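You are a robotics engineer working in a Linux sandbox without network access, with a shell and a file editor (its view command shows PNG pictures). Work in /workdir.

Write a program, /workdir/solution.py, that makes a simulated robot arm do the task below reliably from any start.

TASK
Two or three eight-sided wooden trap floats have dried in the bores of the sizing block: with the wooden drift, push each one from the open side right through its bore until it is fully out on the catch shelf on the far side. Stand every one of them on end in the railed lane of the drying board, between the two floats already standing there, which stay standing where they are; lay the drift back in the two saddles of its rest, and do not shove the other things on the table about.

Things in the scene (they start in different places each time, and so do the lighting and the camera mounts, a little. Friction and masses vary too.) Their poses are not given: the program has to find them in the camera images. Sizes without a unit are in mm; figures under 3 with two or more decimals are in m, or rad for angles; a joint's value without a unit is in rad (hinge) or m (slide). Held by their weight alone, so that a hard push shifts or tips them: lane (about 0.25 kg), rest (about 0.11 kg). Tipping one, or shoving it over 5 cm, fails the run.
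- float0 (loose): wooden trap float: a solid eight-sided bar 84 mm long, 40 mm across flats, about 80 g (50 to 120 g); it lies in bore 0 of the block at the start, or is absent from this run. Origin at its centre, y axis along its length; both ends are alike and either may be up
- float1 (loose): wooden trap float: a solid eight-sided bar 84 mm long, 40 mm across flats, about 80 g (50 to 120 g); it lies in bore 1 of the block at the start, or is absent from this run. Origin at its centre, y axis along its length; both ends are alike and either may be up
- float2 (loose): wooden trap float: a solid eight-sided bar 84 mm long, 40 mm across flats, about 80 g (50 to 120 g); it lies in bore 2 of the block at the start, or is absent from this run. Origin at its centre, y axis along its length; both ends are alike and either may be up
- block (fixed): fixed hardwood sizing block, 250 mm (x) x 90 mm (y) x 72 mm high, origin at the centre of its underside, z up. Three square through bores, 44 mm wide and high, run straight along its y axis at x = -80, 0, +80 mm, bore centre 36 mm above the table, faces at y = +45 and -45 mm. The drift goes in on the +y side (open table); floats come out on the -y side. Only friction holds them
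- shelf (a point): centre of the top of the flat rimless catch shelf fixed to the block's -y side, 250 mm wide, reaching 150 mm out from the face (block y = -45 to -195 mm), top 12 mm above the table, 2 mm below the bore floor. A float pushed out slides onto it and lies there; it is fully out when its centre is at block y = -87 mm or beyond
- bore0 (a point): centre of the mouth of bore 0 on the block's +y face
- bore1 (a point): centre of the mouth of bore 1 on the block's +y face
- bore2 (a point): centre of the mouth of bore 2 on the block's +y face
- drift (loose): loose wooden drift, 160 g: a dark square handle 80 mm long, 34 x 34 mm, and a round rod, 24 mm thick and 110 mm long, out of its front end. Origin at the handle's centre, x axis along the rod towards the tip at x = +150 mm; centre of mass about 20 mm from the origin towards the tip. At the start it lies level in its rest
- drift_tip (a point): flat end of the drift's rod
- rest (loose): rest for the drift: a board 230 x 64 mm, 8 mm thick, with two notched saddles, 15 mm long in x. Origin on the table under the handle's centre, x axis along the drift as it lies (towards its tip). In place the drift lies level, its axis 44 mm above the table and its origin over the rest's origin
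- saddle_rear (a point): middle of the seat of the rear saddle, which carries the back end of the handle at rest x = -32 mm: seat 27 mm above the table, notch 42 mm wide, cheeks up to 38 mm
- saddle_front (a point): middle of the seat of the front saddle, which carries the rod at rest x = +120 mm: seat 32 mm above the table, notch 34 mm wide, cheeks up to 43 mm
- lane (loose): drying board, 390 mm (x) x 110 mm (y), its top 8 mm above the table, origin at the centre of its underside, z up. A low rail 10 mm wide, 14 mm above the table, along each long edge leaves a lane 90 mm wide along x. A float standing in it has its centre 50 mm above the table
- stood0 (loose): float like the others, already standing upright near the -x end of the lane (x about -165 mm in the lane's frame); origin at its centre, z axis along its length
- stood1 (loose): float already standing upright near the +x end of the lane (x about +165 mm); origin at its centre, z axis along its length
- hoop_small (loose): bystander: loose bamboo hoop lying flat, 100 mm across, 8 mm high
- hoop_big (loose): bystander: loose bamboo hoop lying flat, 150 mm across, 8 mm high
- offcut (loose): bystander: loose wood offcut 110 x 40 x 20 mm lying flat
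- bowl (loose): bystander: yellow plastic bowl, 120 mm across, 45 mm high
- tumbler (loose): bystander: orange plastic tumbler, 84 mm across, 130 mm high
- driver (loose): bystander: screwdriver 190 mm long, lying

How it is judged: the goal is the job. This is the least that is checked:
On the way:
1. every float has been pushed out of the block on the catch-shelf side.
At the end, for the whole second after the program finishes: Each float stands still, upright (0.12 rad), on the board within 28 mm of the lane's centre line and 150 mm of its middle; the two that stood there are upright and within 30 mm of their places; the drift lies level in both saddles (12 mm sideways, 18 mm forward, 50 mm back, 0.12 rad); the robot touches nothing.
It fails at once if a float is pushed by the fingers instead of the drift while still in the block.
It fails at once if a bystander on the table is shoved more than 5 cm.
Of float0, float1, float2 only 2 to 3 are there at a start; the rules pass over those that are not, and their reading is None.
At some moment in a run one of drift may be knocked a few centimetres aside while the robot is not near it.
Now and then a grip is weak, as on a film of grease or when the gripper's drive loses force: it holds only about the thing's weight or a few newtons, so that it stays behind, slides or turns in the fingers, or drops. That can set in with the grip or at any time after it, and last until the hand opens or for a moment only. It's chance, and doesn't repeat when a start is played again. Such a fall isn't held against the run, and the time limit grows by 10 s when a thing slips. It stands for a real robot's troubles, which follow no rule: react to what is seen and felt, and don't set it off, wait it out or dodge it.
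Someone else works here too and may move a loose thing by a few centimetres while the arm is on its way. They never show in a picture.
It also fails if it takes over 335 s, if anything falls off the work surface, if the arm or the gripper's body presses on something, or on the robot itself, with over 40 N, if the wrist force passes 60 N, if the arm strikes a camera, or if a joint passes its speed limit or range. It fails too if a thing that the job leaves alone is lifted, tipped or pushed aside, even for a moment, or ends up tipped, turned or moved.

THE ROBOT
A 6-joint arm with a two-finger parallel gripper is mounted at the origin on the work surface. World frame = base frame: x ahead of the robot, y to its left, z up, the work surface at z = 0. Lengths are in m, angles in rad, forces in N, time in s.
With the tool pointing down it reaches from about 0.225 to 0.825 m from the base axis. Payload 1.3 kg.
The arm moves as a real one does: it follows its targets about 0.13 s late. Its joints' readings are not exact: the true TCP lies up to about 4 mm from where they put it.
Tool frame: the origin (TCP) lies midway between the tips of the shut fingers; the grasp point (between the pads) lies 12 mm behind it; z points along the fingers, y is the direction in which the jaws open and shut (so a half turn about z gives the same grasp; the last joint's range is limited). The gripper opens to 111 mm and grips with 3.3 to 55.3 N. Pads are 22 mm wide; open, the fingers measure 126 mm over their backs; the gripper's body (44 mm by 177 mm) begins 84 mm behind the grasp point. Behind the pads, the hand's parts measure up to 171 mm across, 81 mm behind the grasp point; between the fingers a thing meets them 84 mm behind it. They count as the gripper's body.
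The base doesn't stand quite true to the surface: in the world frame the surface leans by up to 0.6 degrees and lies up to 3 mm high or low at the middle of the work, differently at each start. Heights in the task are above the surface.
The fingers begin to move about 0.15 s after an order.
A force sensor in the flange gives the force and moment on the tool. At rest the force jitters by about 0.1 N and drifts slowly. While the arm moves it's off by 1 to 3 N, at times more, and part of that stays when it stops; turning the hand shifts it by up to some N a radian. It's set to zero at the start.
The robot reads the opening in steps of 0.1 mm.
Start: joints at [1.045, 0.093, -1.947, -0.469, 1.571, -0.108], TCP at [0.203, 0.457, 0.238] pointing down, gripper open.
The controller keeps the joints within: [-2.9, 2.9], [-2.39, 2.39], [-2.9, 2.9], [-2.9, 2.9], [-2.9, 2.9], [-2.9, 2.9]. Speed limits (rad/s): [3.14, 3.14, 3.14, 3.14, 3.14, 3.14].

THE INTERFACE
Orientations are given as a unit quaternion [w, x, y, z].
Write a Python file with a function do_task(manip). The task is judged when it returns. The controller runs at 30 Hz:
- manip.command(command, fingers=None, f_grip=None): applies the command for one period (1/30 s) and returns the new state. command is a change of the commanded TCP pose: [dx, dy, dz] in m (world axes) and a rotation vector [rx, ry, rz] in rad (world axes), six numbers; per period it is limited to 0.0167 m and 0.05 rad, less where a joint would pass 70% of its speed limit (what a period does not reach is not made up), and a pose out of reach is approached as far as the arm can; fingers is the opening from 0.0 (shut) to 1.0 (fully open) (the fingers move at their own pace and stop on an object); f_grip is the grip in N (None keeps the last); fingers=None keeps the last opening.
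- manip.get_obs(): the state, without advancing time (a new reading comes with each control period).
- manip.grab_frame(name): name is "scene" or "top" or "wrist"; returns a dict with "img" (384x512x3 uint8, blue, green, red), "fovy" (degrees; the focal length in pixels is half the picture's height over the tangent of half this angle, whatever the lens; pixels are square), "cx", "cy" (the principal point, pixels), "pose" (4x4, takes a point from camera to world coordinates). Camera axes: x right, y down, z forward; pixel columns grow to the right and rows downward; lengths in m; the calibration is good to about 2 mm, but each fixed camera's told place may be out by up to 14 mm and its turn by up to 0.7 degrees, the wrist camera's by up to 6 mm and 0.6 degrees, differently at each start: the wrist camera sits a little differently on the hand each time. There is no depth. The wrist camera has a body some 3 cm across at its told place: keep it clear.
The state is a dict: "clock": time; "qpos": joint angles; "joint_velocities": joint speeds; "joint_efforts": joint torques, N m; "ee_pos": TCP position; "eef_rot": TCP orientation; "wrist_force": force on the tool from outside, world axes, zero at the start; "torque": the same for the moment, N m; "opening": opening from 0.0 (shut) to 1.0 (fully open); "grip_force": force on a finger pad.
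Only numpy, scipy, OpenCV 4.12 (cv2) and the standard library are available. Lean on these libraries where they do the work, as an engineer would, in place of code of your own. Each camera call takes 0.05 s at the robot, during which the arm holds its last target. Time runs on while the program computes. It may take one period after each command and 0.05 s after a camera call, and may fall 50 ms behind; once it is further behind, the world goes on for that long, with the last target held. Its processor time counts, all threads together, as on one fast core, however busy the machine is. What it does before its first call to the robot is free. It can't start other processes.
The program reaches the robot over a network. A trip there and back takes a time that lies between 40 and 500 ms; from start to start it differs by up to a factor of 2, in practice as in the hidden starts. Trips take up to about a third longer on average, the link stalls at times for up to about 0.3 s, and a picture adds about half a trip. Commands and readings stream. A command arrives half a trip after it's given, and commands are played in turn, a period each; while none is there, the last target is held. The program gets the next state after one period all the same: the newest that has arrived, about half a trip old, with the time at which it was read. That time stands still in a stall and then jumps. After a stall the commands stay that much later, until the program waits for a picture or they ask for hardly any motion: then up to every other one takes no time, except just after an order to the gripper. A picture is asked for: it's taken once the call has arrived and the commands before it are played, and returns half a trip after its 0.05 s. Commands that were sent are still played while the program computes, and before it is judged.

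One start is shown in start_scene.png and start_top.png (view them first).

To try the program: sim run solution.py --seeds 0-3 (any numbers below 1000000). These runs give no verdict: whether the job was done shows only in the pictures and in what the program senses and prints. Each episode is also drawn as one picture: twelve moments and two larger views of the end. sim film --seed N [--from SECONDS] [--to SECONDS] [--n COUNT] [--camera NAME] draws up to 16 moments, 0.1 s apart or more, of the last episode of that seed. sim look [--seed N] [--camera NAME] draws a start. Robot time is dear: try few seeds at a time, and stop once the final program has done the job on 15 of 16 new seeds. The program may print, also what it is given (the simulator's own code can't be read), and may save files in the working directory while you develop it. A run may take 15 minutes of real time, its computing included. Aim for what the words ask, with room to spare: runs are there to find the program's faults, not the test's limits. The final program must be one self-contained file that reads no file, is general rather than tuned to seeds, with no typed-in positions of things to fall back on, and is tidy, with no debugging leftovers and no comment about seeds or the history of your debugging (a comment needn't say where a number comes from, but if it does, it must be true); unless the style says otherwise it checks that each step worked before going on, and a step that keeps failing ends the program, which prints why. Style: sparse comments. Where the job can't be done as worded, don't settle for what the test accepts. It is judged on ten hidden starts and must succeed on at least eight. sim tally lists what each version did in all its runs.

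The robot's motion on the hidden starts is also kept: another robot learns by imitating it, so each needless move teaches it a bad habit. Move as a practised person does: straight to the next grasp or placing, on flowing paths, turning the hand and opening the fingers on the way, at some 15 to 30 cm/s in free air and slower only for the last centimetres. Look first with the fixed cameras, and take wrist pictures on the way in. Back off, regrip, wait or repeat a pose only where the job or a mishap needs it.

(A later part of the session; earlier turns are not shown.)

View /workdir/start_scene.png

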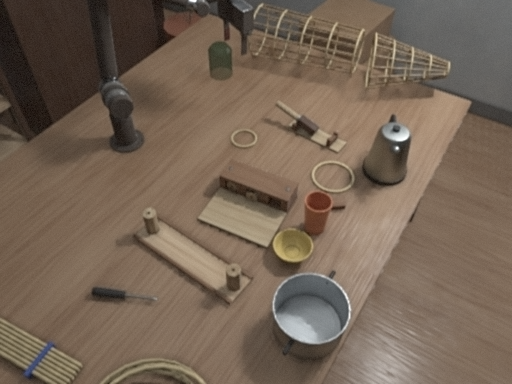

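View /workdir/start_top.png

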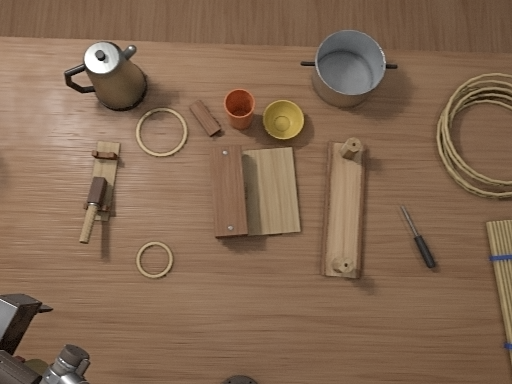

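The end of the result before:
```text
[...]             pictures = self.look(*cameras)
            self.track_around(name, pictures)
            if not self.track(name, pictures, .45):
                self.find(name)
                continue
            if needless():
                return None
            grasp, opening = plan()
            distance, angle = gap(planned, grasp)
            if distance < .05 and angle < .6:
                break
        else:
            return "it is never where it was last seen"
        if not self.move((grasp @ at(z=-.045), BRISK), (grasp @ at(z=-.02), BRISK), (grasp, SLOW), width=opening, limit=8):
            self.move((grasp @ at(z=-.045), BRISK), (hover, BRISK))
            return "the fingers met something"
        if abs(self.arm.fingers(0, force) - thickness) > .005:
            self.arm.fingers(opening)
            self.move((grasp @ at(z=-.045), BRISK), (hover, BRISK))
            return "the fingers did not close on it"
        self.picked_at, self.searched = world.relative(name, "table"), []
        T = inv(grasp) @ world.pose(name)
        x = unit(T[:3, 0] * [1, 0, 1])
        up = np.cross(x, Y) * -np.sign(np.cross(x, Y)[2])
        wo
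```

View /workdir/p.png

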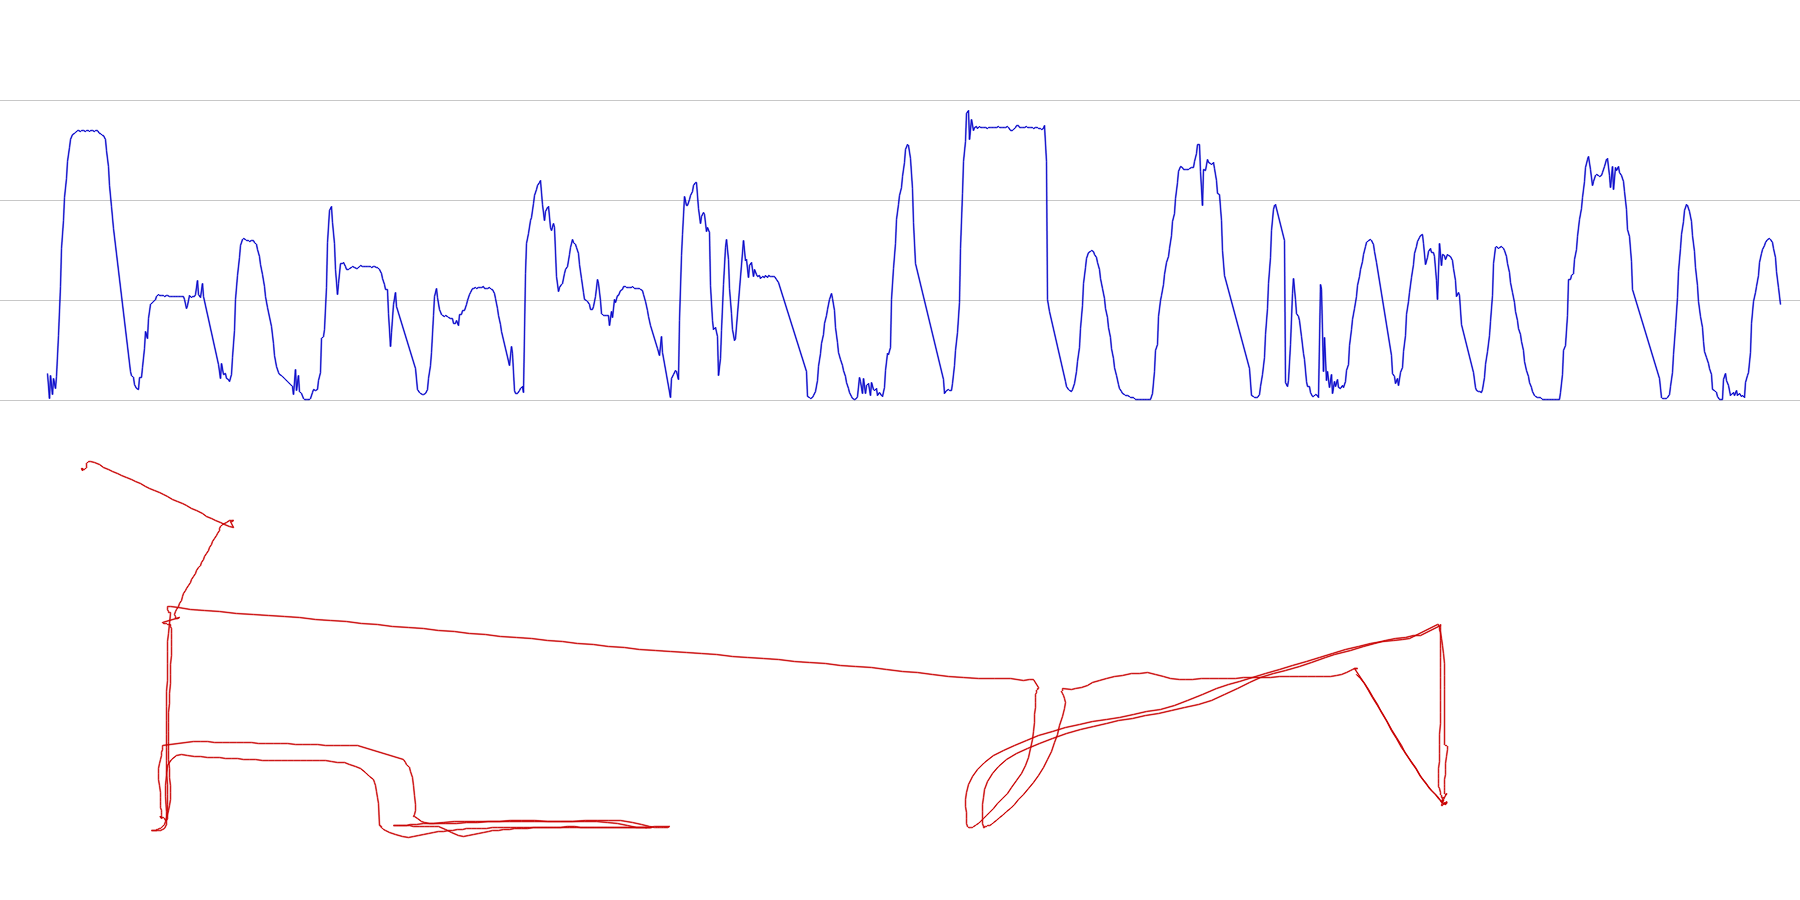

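```bash
cd /workdir && export OMP_NUM_THREADS=1 OPENBLAS_NUM_THREADS=1 && cat > e11.py <<'E'
from ed import sub
sub('e','''            postures += [at(z=z, yaw=heading(T[:3, 0]), pitch=p * DEG) for z, p in ((.02, 0), (.034, -9), (.044, 0), (.05, 12))]''','''            postures += [at(z=z, yaw=heading(T[:3, 0]), pitch=pitch * DEG)
                         for z, pitch in ((.02, 0), (.034, -9), (.044, 0), (.05, 12))]''')
sub('e','''        above = at(yaw=bearing) @ at(radius, 0, .2, yaw=heading(self.arm.goal[:3, 1]) + np.pi / 2 - bearing) @ DOWN @ at(-.05)''','''        above = self.pointing_down(radius * np.cos(bearing), radius * np.sin(bearing), .2) @ at(-.05)''')
sub('e','''hand = at(*spot[:3, 3], yaw=heading(self.arm.goal[:3, 1]) + np.pi / 2) @ DOWN''','''hand = self.pointing_down(*spot[:3, 3])''')
sub('e','''    def route(self''','''    def pointing_down(self, x, y, z):
        return at(x, y, z, yaw=heading(self.arm.goal[:3, 1]) + np.pi / 2) @ DOWN

    def route(self''')
sub('e','''        legs = [(shifted(hand, height * Z), speed) for height, speed in ((above, BRISK), (.024, .2), (.007, SLOW), (0, CREEP))]
        down = self.move(*legs, limit=6, holding=holding)''','''        stages = (above, BRISK), (.024, .2), (.007, SLOW), (0, CREEP)
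        down = self.move(*[(shifted(hand, height * Z), speed) for height, speed in stages], limit=6, holding=holding)''')
sub('e','''        options = [(drift @ at(x, 0, -depth''','''        choices = product(np.arange(-2, 5) * .0065, (.009, .002), (np.pi, 0), (OPENING, .048))
        options = [(drift @ at(x, 0, -depth''')
sub('e','''in product(np.arange(-2, 5) * .0065, (.009, .002), (np.pi, 0), (OPENING, .048))]''','''in choices]''')
sub('e',''' @ at(-.055) for angle in (0, -20''',''' @ at(-.055)
                 for angle in (0, -20''')
sub('e','''        self.move((self.arm.goal @ at(z=-.012), SLOW), (self.arm.goal @ at(z=-.04), BRISK), (self.drift_view(self.arm.goal), FAST))''','''        here = self.arm.goal
        self.move((here @ at(z=-.012), SLOW), (here @ at(z=-.04), BRISK), (self.drift_view(here), FAST))''')
E
python3 e11.py; cat > t13.py <<'E'
from show import *
import traceback
rng=np.random.default_rng(0); n=0
for s in (201,202,203,204,205,206,207,208,209,210):
    log,fr,ev=loadrun(s)
    st=[e for e in ev if e[2]==[3]][-1][5]; j=Job.__new__(Job); j.world=world(fr,st); print(s,np.round([j.dot_contrast(x,Picture(*fr[3])) for x in BORES],2))
    for k in range(14):
        e=ev[rng.integers(10,len(ev))]; j.world=w=world(fr,e[5]); j.arm=type('A',(),{'grip_failed':False})()
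        name=rng.choice(list(w.shape)); pics=[Picture(*fr[rng.integers(len(fr))])]
        try:
            (j.held if w.parent[name]=='hand' else j.track)(name,pics); w.fit(name,pics); n+=1
        except Exception: print(s,name,traceback.format_exc())
print(n)
E
python3 t13.py; python3 -c "
from dbg import build
open('solution.py','w').write(build('abcde'))"; awk 'length>125' solution.py; python3 -m pyflakes solution.py 2>&1 | head; tail -n +1010 solution.py
```

```text
201 [ 0.53  0.64 -0.05]
202 [ 0.68  0.75 -0.09]
203 [ 0.6 -0.   0.6]
204 [ 0.67 -0.03  0.72]
205 [0.57 0.7  0.7 ]
206 [0.44 0.51 0.5 ]
207 [0.57 0.61 0.5 ]
208 [-0.    0.53  0.68]
209 [0.66 0.53 0.05]
210 [-0.01  0.79  0.78]
140
solution.py:1196:9: local variable 'world' is assigned to but never used
        legs = self.lift(.145 if hemmed_in else .07)
        return self.move(*legs, *self.route(goal, .145 if hemmed_in else .09, legs[-1][0]), holding=holding)

    # -------- picking up and putting down

    def pick(self, name, plan, view, cameras, force, thickness, needless):
        """Fetch a thing, measuring it once more from `view` above the grasp. Returns what went wrong, if anything."""
        world = self.world
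        for _ in range(4):
            planned, opening = plan()
            hover = view(planned)
            if not self.move(*self.route(hover, .115), width=opening):
                self.move(*self.lift(.16))
                return "the hand met something on the way"
            pictures = self.look(*cameras)
            self.track_around(name, pictures)
            if not self.track(name, pictures, .45):
                self.find(name)
                continue
            if needless():
                return None
            grasp, opening = plan()
            distance, angle = gap(planned, grasp)
            if distance < .05 and angle < .6:
                break
        else:
            return "it is never where it was last seen"
        if not self.move((grasp @ at(z=-.045), BRISK), (grasp @ at(z=-.02), BRISK), (grasp, SLOW), width=opening, limit=8):
            self.move((grasp @ at(z=-.045), BRISK), (hover, BRISK))
            return "the fingers met something"
        if abs(self.arm.fingers(0, force) - thickness) > .005:
            self.arm.fingers(opening)
            self.move((grasp @ at(z=-.045), BRISK), (hover, BRISK))
            return "the fingers did not close on it"
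        self.picked_at, self.searched = world.relative(name, "table"), []
        T = inv(grasp) @ world.pose(name)
        x = unit(T[:3, 0] * [1, 0, 1])
        up = np.cross(x, Y) * -np.sign(np.cross(x, Y)[2])
        world.put(name, "hand", pose(T[:3, 3] * [1, 0, 1], np.c_[x, np.cross(up, x), up]), in_fingers(2, .7))

    def track_around(self, name, pictures):
        """Measure what stands close to a thing."""
        world = self.world
        if name != "drift" and gap(world.pose("block"), world.pose(name))[0] < .17:
            world.fit("block", pictures, least=.4)
        for other, reach in [("rest", .15)] + [(n, .115) for n in self.other_floats(name)]:
            if np.linalg.norm((world.pose(other) - world.pose(name))[:2, 3]) < reach:
                self.track(other, pictures, .45)

    def holds(self, name):
        return self.world.parent[name] == "hand"

    def hand_for(self, name, T):
        return T @ inv(self.world.local[name])

    def lower(self, hand, holding, short=.005):
        """Bring a held thing down onto its support. False if it dropped or was stopped short."""
        above = max(self.arm.goal[2, 3] - hand[2, 3] - .01, .024)
        stages = (above, BRISK), (.024, .2), (.007, SLOW), (0, CREEP)
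        down = self.move(*[(shifted(hand, height * Z), speed) for height, speed in stages], limit=6, holding=holding)
        return down or (self.arm.width > holding and self.arm.goal[2, 3] - hand[2, 3] < short)

    def let_go(self, name, opening, sigma, parent="table"):
        world = self.world
        world.put(name, parent, inv(world.pose(parent)) @ self.arm.goal @ world.local[name], sigma)
        self.arm.fingers(opening)

    def mishap(self, name, spot, trouble):
        """After a slip: set the thing down on a free spot if it is still held, and find out where it lies."""
        world = self.world
        if self.arm.width > GRIPPING:
            hand = self.hand_for(name, spot)
            if hand[2, 2] > -.5 or self.clearance(hand, OPENING, name) < .002:
                hand = self.pointing_down(*spot[:3, 3])
            if self.carry(name, shifted(hand, .05 * Z), GRIPPING):
                self.lower(hand, GRIPPING)
        set_down = self.arm.width > GRIPPING
        self.let_go(name, OPENING, TUMBLED)
        if set_down:
            self.move((self.arm.goal @ at(z=-.05), BRISK))
        elif close(world.local[name], self.picked_at, .1, 50):
            world.put(name, "table", self.picked_at, TUMBLED)
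        else:
            self.find(name)
        return trouble

    # -------- the drift

    def bore_pose(self, x, tip_y):
        """The drift's pose when it points into a bore, its handle raised if the rest stands in the way."""
        for slope in (0, 4, 7, 10, 13):
            T = self.world.pose("block") @ at(0, tip_y, BORE_HEIGHT + .003, -np.pi / 2, slope * DEG) @ at(-DRIFT_TIP)
            sweep = box(np.linspace(-.05, .04, 10), np.linspace(-.105, .105, 43), [-HANDLE_WIDTH / 2])
            if REST.distance(apply(inv(self.world.pose("rest")) @ T, sweep)) > .006:
                break
        return T @ at(y=x)

    def seat(self):
        """The drift's pose in its rest, a little to the back, where the rear saddle has more to carry."""
        return self.world.pose("rest") @ at(-.005, 0, DRIFT_HEIGHT)

    def drift_grasp(self):
        def usable(hand):
            grip = inv(drift) @ hand
            return (self.clearance(self.seat() @ grip, OPENING, "drift") > .002
                    and all(self.joints(self.bore_pose(x, STANDOFF) @ grip) is not None for x in self.bores.values()))

        drift = max((self.world.pose("drift") @ at(roll=k * np.pi / 2) for k in range(4)), key=lambda T: T[2, 2])
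        choices = product(np.arange(-2, 5) * .0065, (.009, .002), (np.pi, 0), (OPENING, .048))
        options = [(drift @ at(x, 0, -depth, yaw=yaw) @ DOWN, opening,
                    25 * abs(x - DRIFT.balance) + 60 * (.009 - depth) + .2 * (yaw == 0) + .3 * (opening < OPENING))
                   for x, depth, yaw, opening in choices]
        return self.cheapest(options, "drift", usable=usable)

    @staticmethod
    def drift_view(grasp):
        return grasp @ at(-.022, 0, -.115)

    def fetch_drift(self):
        if not self.holds("drift"):
            cameras = ("wrist",) if self.bores else ("scene", "wrist")
            return self.pick("drift", self.drift_grasp, self.drift_view, cameras, DRIFT_GRIP, HANDLE_WIDTH,
                             lambda: not self.bores and self.drift_in_place())

    def withdraw(self):
        """Legs that pull the drift out, if its tip is in a bore."""
        block, here = self.world.pose("block"), self.arm.goal
        x, y, z = apply(inv(block) @ here @ self.world.local["drift"], DRIFT_TIP * X)
        if abs(x) > .12 or not -.1 < y < STANDOFF - .01 or z > .07:
            return [(here, FAST)]
        legs = [(shifted(here, block[:3, 1] * max(BLOCK_FACE - .02 - y, 0)), .2)]
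        out = self.hand_for("drift", self.bore_pose(x, STANDOFF))
        return legs + [(out if gap(here, out)[1] < .35 else shifted(here, block[:3, 1] * (STANDOFF - y)), BRISK)]

    def carry_drift(self, *goals):
        legs = self.withdraw()
        legs += self.lift(.07, legs[-1][0])
        legs += self.route(goals[0], .065, legs[-1][0]) + [(T, BRISK) for T in goals[1:]]
        return self.move(*legs, holding=HANDLE_WIDTH - .004)

    def drift_slipped(self, trouble):
        if self.arm.width > GRIPPING:
            self.move(*self.withdraw(), holding=GRIPPING)
        block, rest = self.world.pose("block"), self.world.pose("rest")
        spots = [block @ at(0, .16, HANDLE_WIDTH / 2 + MM, yaw=(angle - 90) * DEG) @ at(-.055)
                 for angle in (0, -20, 20, -35, 35)]
        handle = box((-.04, -.02, 0), (-.02, 0, .02), [-.012])
        spot = max(spots, key=lambda T: min(REST.distance(apply(inv(rest) @ T, handle)), .015))
        return self.mishap("drift", spot, trouble)

    def drift_sits_well(self, pictures, small_pivots):
        if abs(self.arm.width - HANDLE_WIDTH) > .004 or not self.held("drift", pictures, small_pivots):
            return False
        x, _, z = inv(self.world.local["drift"])[:3, 3]
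        return -.02 < x < .032 and z < .005 and abs(self.world.local["drift"][2, 0]) < np.sin(6 * DEG)

    def push_all(self):
        world = self.world
        trouble = self.fetch_drift()
        if trouble:
            return trouble

        def hand(x, tip_y):
            return self.hand_for("drift", self.bore_pose(x, tip_y))

        ready = hand(next(iter(self.bores.values())), STANDOFF + .008)
        if not self.carry_drift(shifted(ready, Z * max(.06 - ready[2, 3], 0)), ready):
            return self.drift_slipped("the drift dropped or met something")
        if not self.drift_sits_well(self.look("scene", "wrist"), small_pivots=True):
            return self.drift_slipped("the drift has slipped")
        for name, x in list(self.bores.items()):
            legs = self.withdraw() + [(hand(x, STANDOFF), BRISK), (hand(x, BLOCK_FACE), SLOW),
                                      (hand(x, BLOCK_FACE - .02), SLOW), (hand(x, PUSHED), 1.4 * SLOW)]
            if not self.move(*legs, limit=10, holding=HANDLE_WIDTH - .004):
                return self.drift_slipped("the drift dropped or jammed")
            pictures = self.look("wrist")
            if not self.drift_sits_well(pictures, small_pivots=False):
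                return self.drift_slipped("the drift slid in the fingers")
            world.fit("block", pictures, least=.4)
            if apply(world.relative("drift", "block"), DRIFT_TIP * X)[1] > PUSHED + .01:
                return self.drift_slipped("the drift did not go right through")
            T = world.local["block"] @ at(x, PUSHED - FLOAT_HALF, SHELF_TOP + FLOAT_RADIUS, yaw=np.pi / 2)
            world.put(name, "table", T, SETTLED, FLOAT)
            del self.bores[name]

    def lay_drift(self):
        world = self.world
        trouble = self.fetch_drift()
        if trouble or not self.holds("drift"):
            return trouble

        if not self.carry_drift(shifted(self.hand_for("drift", self.seat()), .04 * Z)):
            return self.drift_slipped("the drift dropped or met something")
        pictures = self.look("scene", "wrist")
        if not self.drift_sits_well(pictures, small_pivots=False):
            return self.drift_slipped("the drift has slipped")
        if not self.track("rest", pictures, .42):
            self.find("rest")
            return "the rest had been moved"
        if not self.lower(self.hand_for("drift", self.seat()), HANDLE_WIDTH - .004, short=.014):
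            return self.drift_slipped("it did not go down into the saddles")
        self.let_go("drift", OPENING, spread(2, 1))
        here = self.arm.goal
        self.move((here @ at(z=-.012), SLOW), (here @ at(z=-.04), BRISK), (self.drift_view(here), FAST))
        pictures = self.look("scene", "wrist")
        self.track("rest", pictures, .45)
        if not self.track("drift", pictures, .45):
            self.find("drift")
        return None if self.drift_in_place() else "it does not lie in both saddles"

    def drift_in_place(self):
        T = inv(self.seat()) @ self.world.pose("drift")
        seated = (np.abs(T[:3, 3]) < [.015, .007, .005]).all() and T[0, 0] > np.cos(4 * DEG)
        return seated and not self.holds("drift")

    # -------- the floats

    def float_grasp(self, name):
        """A grasp slanted towards one end, so that the hand slants as much the other way once that end is up."""
        T = self.world.pose(name)
        options = []
        for roll, end, (slant, penalty), flip in product(range(8), (0, np.pi), ((45, 0), (30, .8), (0, 2.5)), (0, np.pi)):
            hand = T @ at(roll=roll * np.pi / 4) @ at(yaw=end) @ at(pitch=slant * DEG) @ at(z=-.007, yaw=flip) @ DOWN
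            if hand[2, 2] < -.45 and abs(hand[2, 1]) < .38:
                penalty += .8 * (hand[2, 0] < -.1) + max(-hand[0, 2], 0)    # camera on top, wrist away from the clutter
                options += [(hand, OPENING, penalty), (hand, .05, penalty + .4)]
        return self.cheapest(options, name, give=.005)

    def standing_pose(self, name):
        """Hand pose that stands the held float on the free spot of the lane nearest to its share of the row."""
        world = self.world
        lane = world.pose("lane")
        along = np.sign(lane[:3, 0] @ world.pose("block")[:3, 0])
        wanted = along * .076 * (self.floats.index(name) - (len(self.floats) - 1) / 2)
        grip = inv(world.local[name])
        if grip[0, 2] > 0:
            grip = at(yaw=np.pi) @ grip
        others = [inv(world.pose(n)) for n in self.other_floats(name)]
        options = []
        for x, yaw in product(wanted + np.arange(-24, 25) * .008, (-np.pi / 2, np.pi / 2)):
            T = lane @ at(x, 0, BOARD_TOP + FLOAT_HALF, yaw=yaw) @ UPRIGHT
            if abs(x) < .125 and all(FLOAT.distance(apply(U @ T, [-.02 * X])) > .032 for U in others):
                options.append((T @ grip, NARROW + .004, 10 * abs(x - wanted)))
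        return self.cheapest(options, name)[0]

    def float_slipped(self, name, trouble):
        world = self.world
        block = world.pose("block")
        others = np.array([world.pose(n)[:3, 3] for n in self.other_floats(name)])
        x = max(BORES, key=lambda x: np.linalg.norm(apply(block, (x, -.12, 0)) - others, axis=1).min())
        spots = [block @ at(x, -.12, SHELF_TOP + FLOAT_RADIUS + MM, yaw=yaw, roll=roll)
                 for yaw in (-np.pi / 2, np.pi / 2) for roll in (0, np.pi)]
        spot = min(spots, key=lambda T: gap(self.hand_for(name, T), block @ at(yaw=np.pi / 2) @ at(pitch=-.7) @ DOWN)[1])
        return self.mishap(name, spot, trouble)

    def still_in_bore(self, name):
        x, y, z = self.world.relative(name, "block")[:3, 3]
        bore = min(BORES, key=lambda b: abs(b - x))
        lengthwise = abs(self.world.relative(name, "block")[1, 0]) > .95
        if lengthwise and abs(x - bore) < .008 and z < .05 and -BLOCK_FACE - FLOAT_HALF < y < 0:
            self.bores[name] = bore
        return name in self.bores

    def stand(self, name):
        world, holding = self.world, 2 * FLOAT_RADIUS - .006
        trouble = self.pick(name, lambda: self.float_grasp(name), lambda T: shifted(T @ at(z=-.06), .035 * Z), ("wrist",),
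                            FLOAT_GRIP, 2 * FLOAT_RADIUS, lambda: self.still_in_bore(name) or self.stands_in_lane(name))
        if trouble or not self.holds(name):
            return trouble
        if abs(world.local[name][2, 0]) < .4:
            return self.float_slipped(name, "it needs a slanted grasp")
        if not self.carry(name, shifted(self.standing_pose(name), .095 * Z), holding):
            return self.float_slipped(name, "it dropped or met something")
        pictures = self.look("scene", "wrist")
        if not self.held(name, pictures) or abs(world.local[name][2, 0]) < .4:
            return self.float_slipped(name, "it has slipped")
        self.track("lane", pictures, .4)
        self.track_around(name, pictures)
        if not self.lower(self.standing_pose(name), holding):
            return self.float_slipped(name, "it dropped or met something")
        self.let_go(name, NARROW, STANDING, "lane")
        self.move((self.arm.goal @ at(z=-.02), SLOW), (shifted(self.arm.goal @ at(z=-.07), .025 * Z), BRISK))
        if not self.track(name, self.look("wrist"), .5):
            self.find(name)
        return None if self.stands_in_lane(name) else "it is not standing there"

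    def stands_in_lane(self, name):
        T = self.world.relative(name, "lane")
        return (np.abs(T[:3, 3] - (BOARD_TOP + FLOAT_HALF) * Z) < [.14, .022, .008]).all() and abs(T[2, 0]) > .97


def do_task(manip):
    try:
        Job(manip).run()
    except Failure as failure:
        print(f"stopped: {failure}")
```

```bash
cd /workdir && cat > e12.py <<'E'
from ed import sub
sub('e','''        world = self.world
        trouble = self.fetch_drift()
        if trouble or not self.holds("drift"):
            return trouble

''','''        trouble = self.fetch_drift()
        if trouble or not self.holds("drift"):
            return trouble
''')
sub('e','if not self.track("rest", pictures, .42):','if not self.track("rest", pictures):')
sub('e','''        return (world.choose(name, shape, near, doubt, pictures, .4, "hand", keep)
                or world.choose(name, shape, guesses(range(-75, 76, 15)), in_fingers(8, 7), pictures, .45, "hand"))
''','''        merit = world.choose(name, shape, near, doubt, pictures, .34, "hand", keep)
        if merit > .42:
            return merit
        far = guesses(range(-75, 76, 15))
        return world.choose(name, shape, far, in_fingers(8, 7), pictures, max(merit + .12, .45), "hand") or merit
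''')
E
python3 e12.py; python3 -c "
from dbg import build
open('solution.py','w').write(build('abcde'))"; python3 -m pyflakes solution.py; cat > ends.py <<'E'
import sys,glob,cv2,numpy as np,os
out=[]
for s in sys.argv[1:]:
    f=max(glob.glob(f'pics/film_*_{s}.png'),key=os.path.getmtime); im=cv2.imread(f); a=im[675:].copy(); cv2.putText(a,s,(500,30),0,.9,(255,255,255),2)
    out.append(np.hstack([a[:,150:],cv2.resize(im[450:675,900:][40:190,60:260],None,fx=3,fy=3,interpolation=cv2.INTER_CUBIC)[:a.shape[0]]]))
cv2.imwrite('m.png',np.vstack(out))
E
sim run solution.py --seeds 300-303 && python3 ends.py 300 301 302 303
```

View /workdir/m.png

```text
seed 300: ran (43.32 s, 2.48 s of it while the program computed)
  peaks (forces smoothed over 0.04 s; joint_speed as a share of its limit): {'wrist_N': 6.38, 'joint_speed': 0.47}
  printed:
    stand float1 in the lane: it dropped or met something
seed 301: ran (40.08 s, 2.48 s of it while the program computed)
  peaks (forces smoothed over 0.04 s; joint_speed as a share of its limit): {'wrist_N': 4.52, 'joint_speed': 0.48}
seed 302: ran (53.58 s, 3.44 s of it while the program computed)
  peaks (forces smoothed over 0.04 s; joint_speed as a share of its limit): {'wrist_N': 3.55, 'joint_speed': 0.48}
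seed 303: ran (40.23 s, 2.48 s of it while the program computed)
  peaks (forces smoothed over 0.04 s; joint_speed as a share of its limit): {'wrist_N': 4.7, 'joint_speed': 0.46}
seed 300 drawn, picture: /workdir/pics/film_64_300.png
seed 301 drawn, picture: /workdir/pics/film_64_301.png
seed 302 drawn, picture: /workdir/pics/film_64_302.png
seed 303 drawn, picture: /workdir/pics/film_64_303.png
4 run
```

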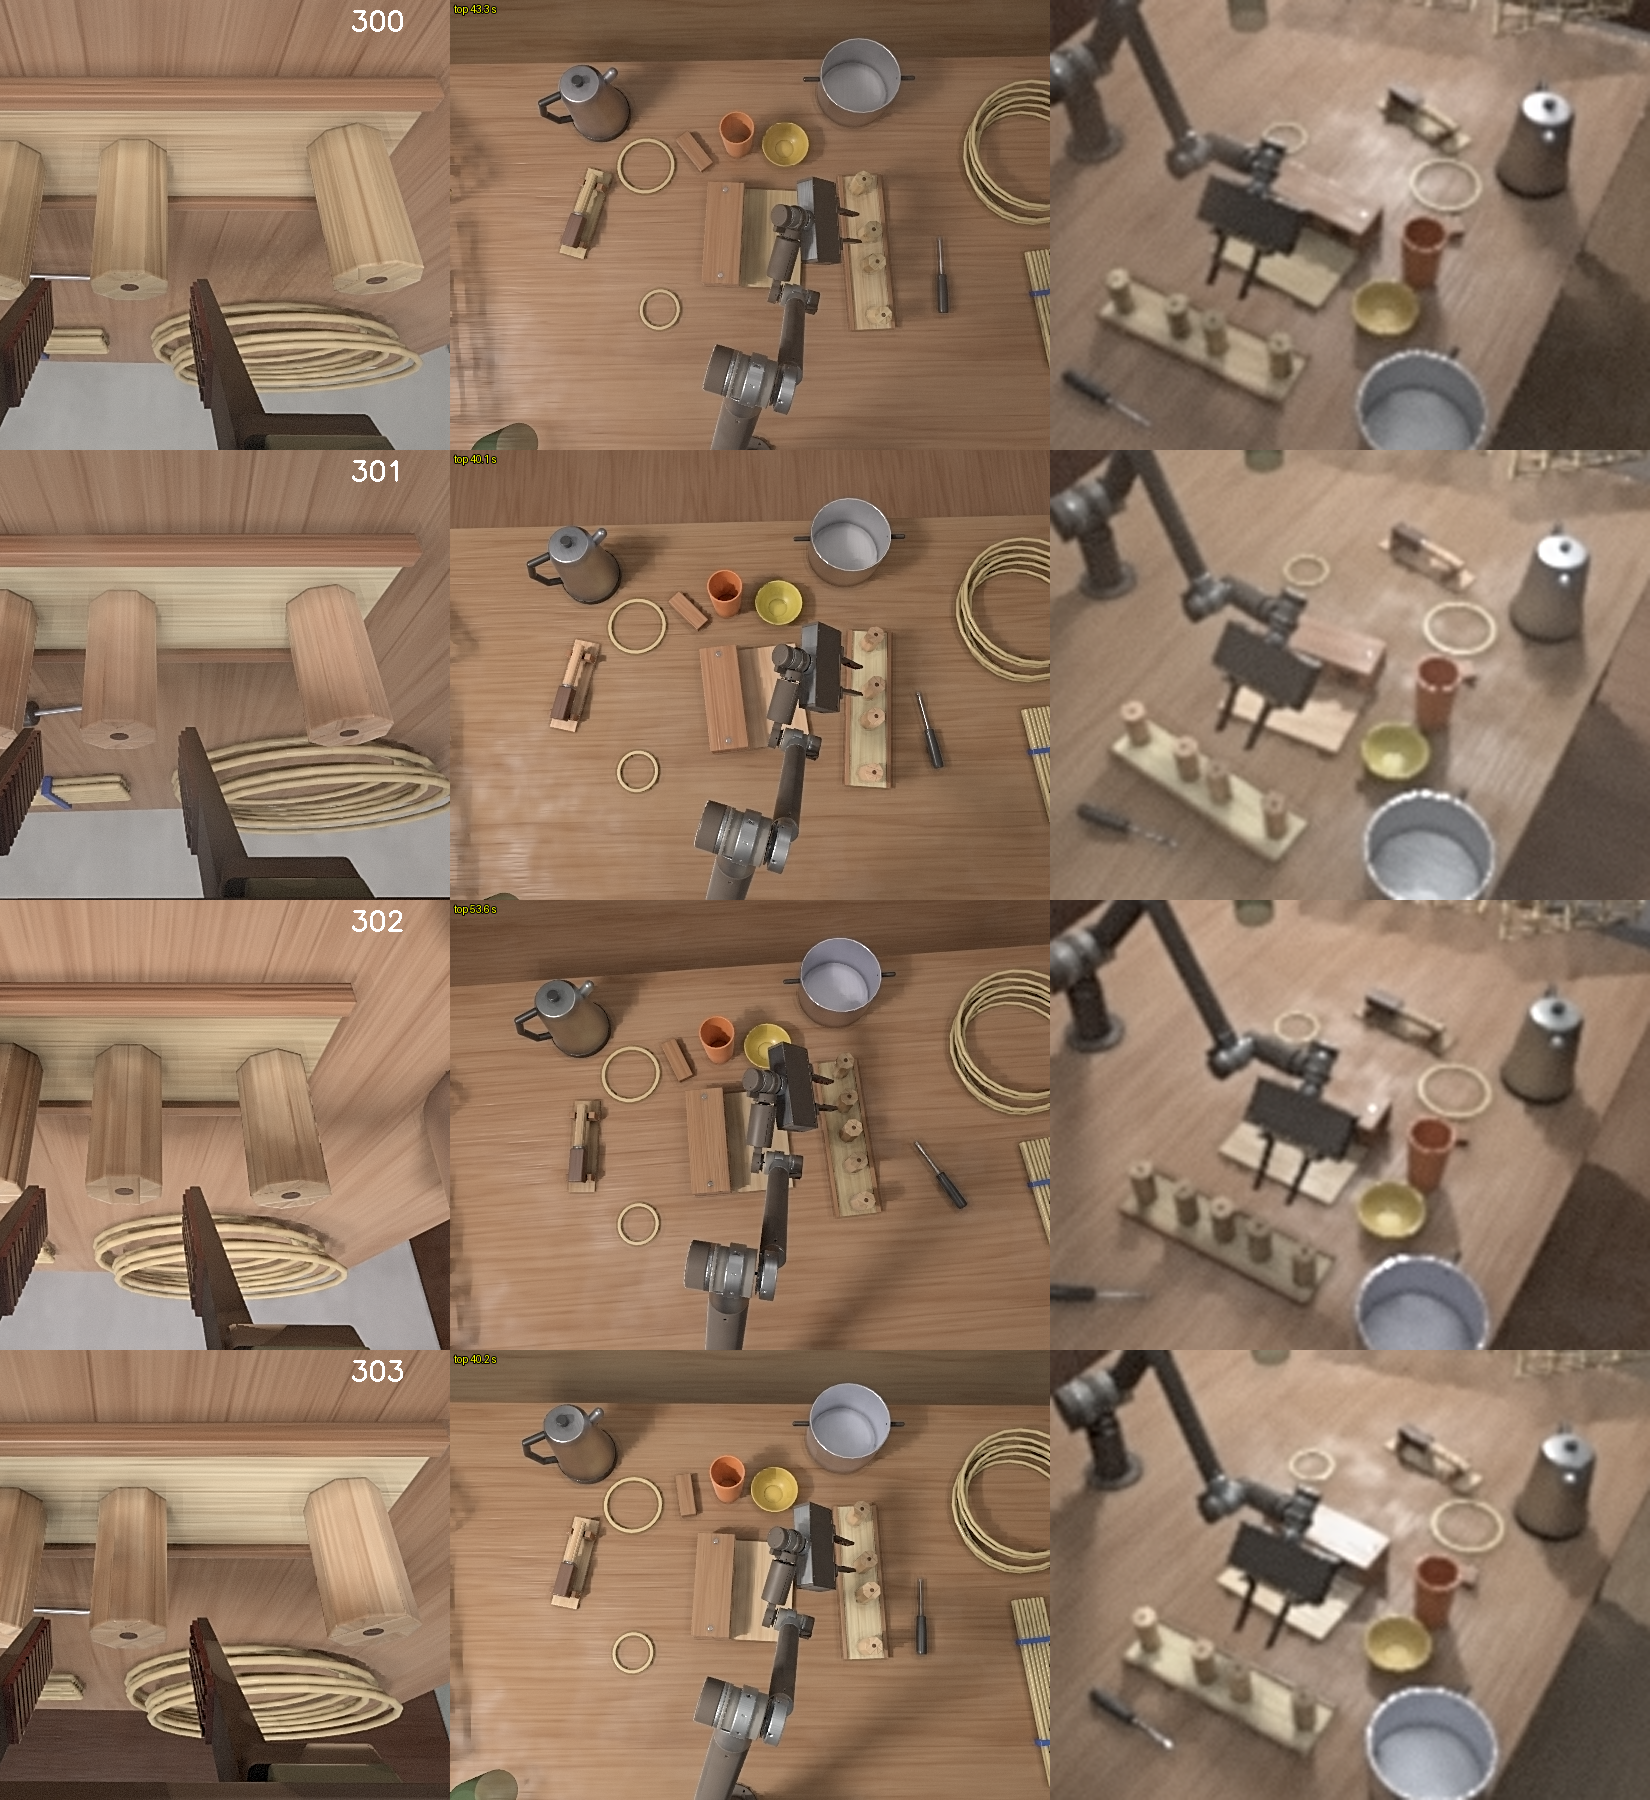

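```bash
cd /workdir && sim run solution.py --seeds 304-307 | grep -v drawn && python3 ends.py 304 305 306 307
```

View /workdir/m.png

```text
seed 304: ran (52.49 s, 3.38 s of it while the program computed)
  peaks (forces smoothed over 0.04 s; joint_speed as a share of its limit): {'wrist_N': 3.78, 'joint_speed': 0.48}
seed 305: ran (43.71 s, 2.85 s of it while the program computed)
  peaks (forces smoothed over 0.04 s; joint_speed as a share of its limit): {'wrist_N': 7.16, 'joint_speed': 0.48}; upsets: ['drift knocked at 21.0 s']
  printed:
    finish the job: the drift has been moved
seed 306: ran (52.24 s, 3.57 s of it while the program computed)
  peaks (forces smoothed over 0.04 s; joint_speed as a share of its limit): {'wrist_N': 5.17, 'joint_speed': 0.47}
seed 307: ran (52.29 s, 3.32 s of it while the program computed)
  peaks (forces smoothed over 0.04 s; joint_speed as a share of its limit): {'wrist_N': 8.96, 'joint_speed': 0.48}
4 run
```

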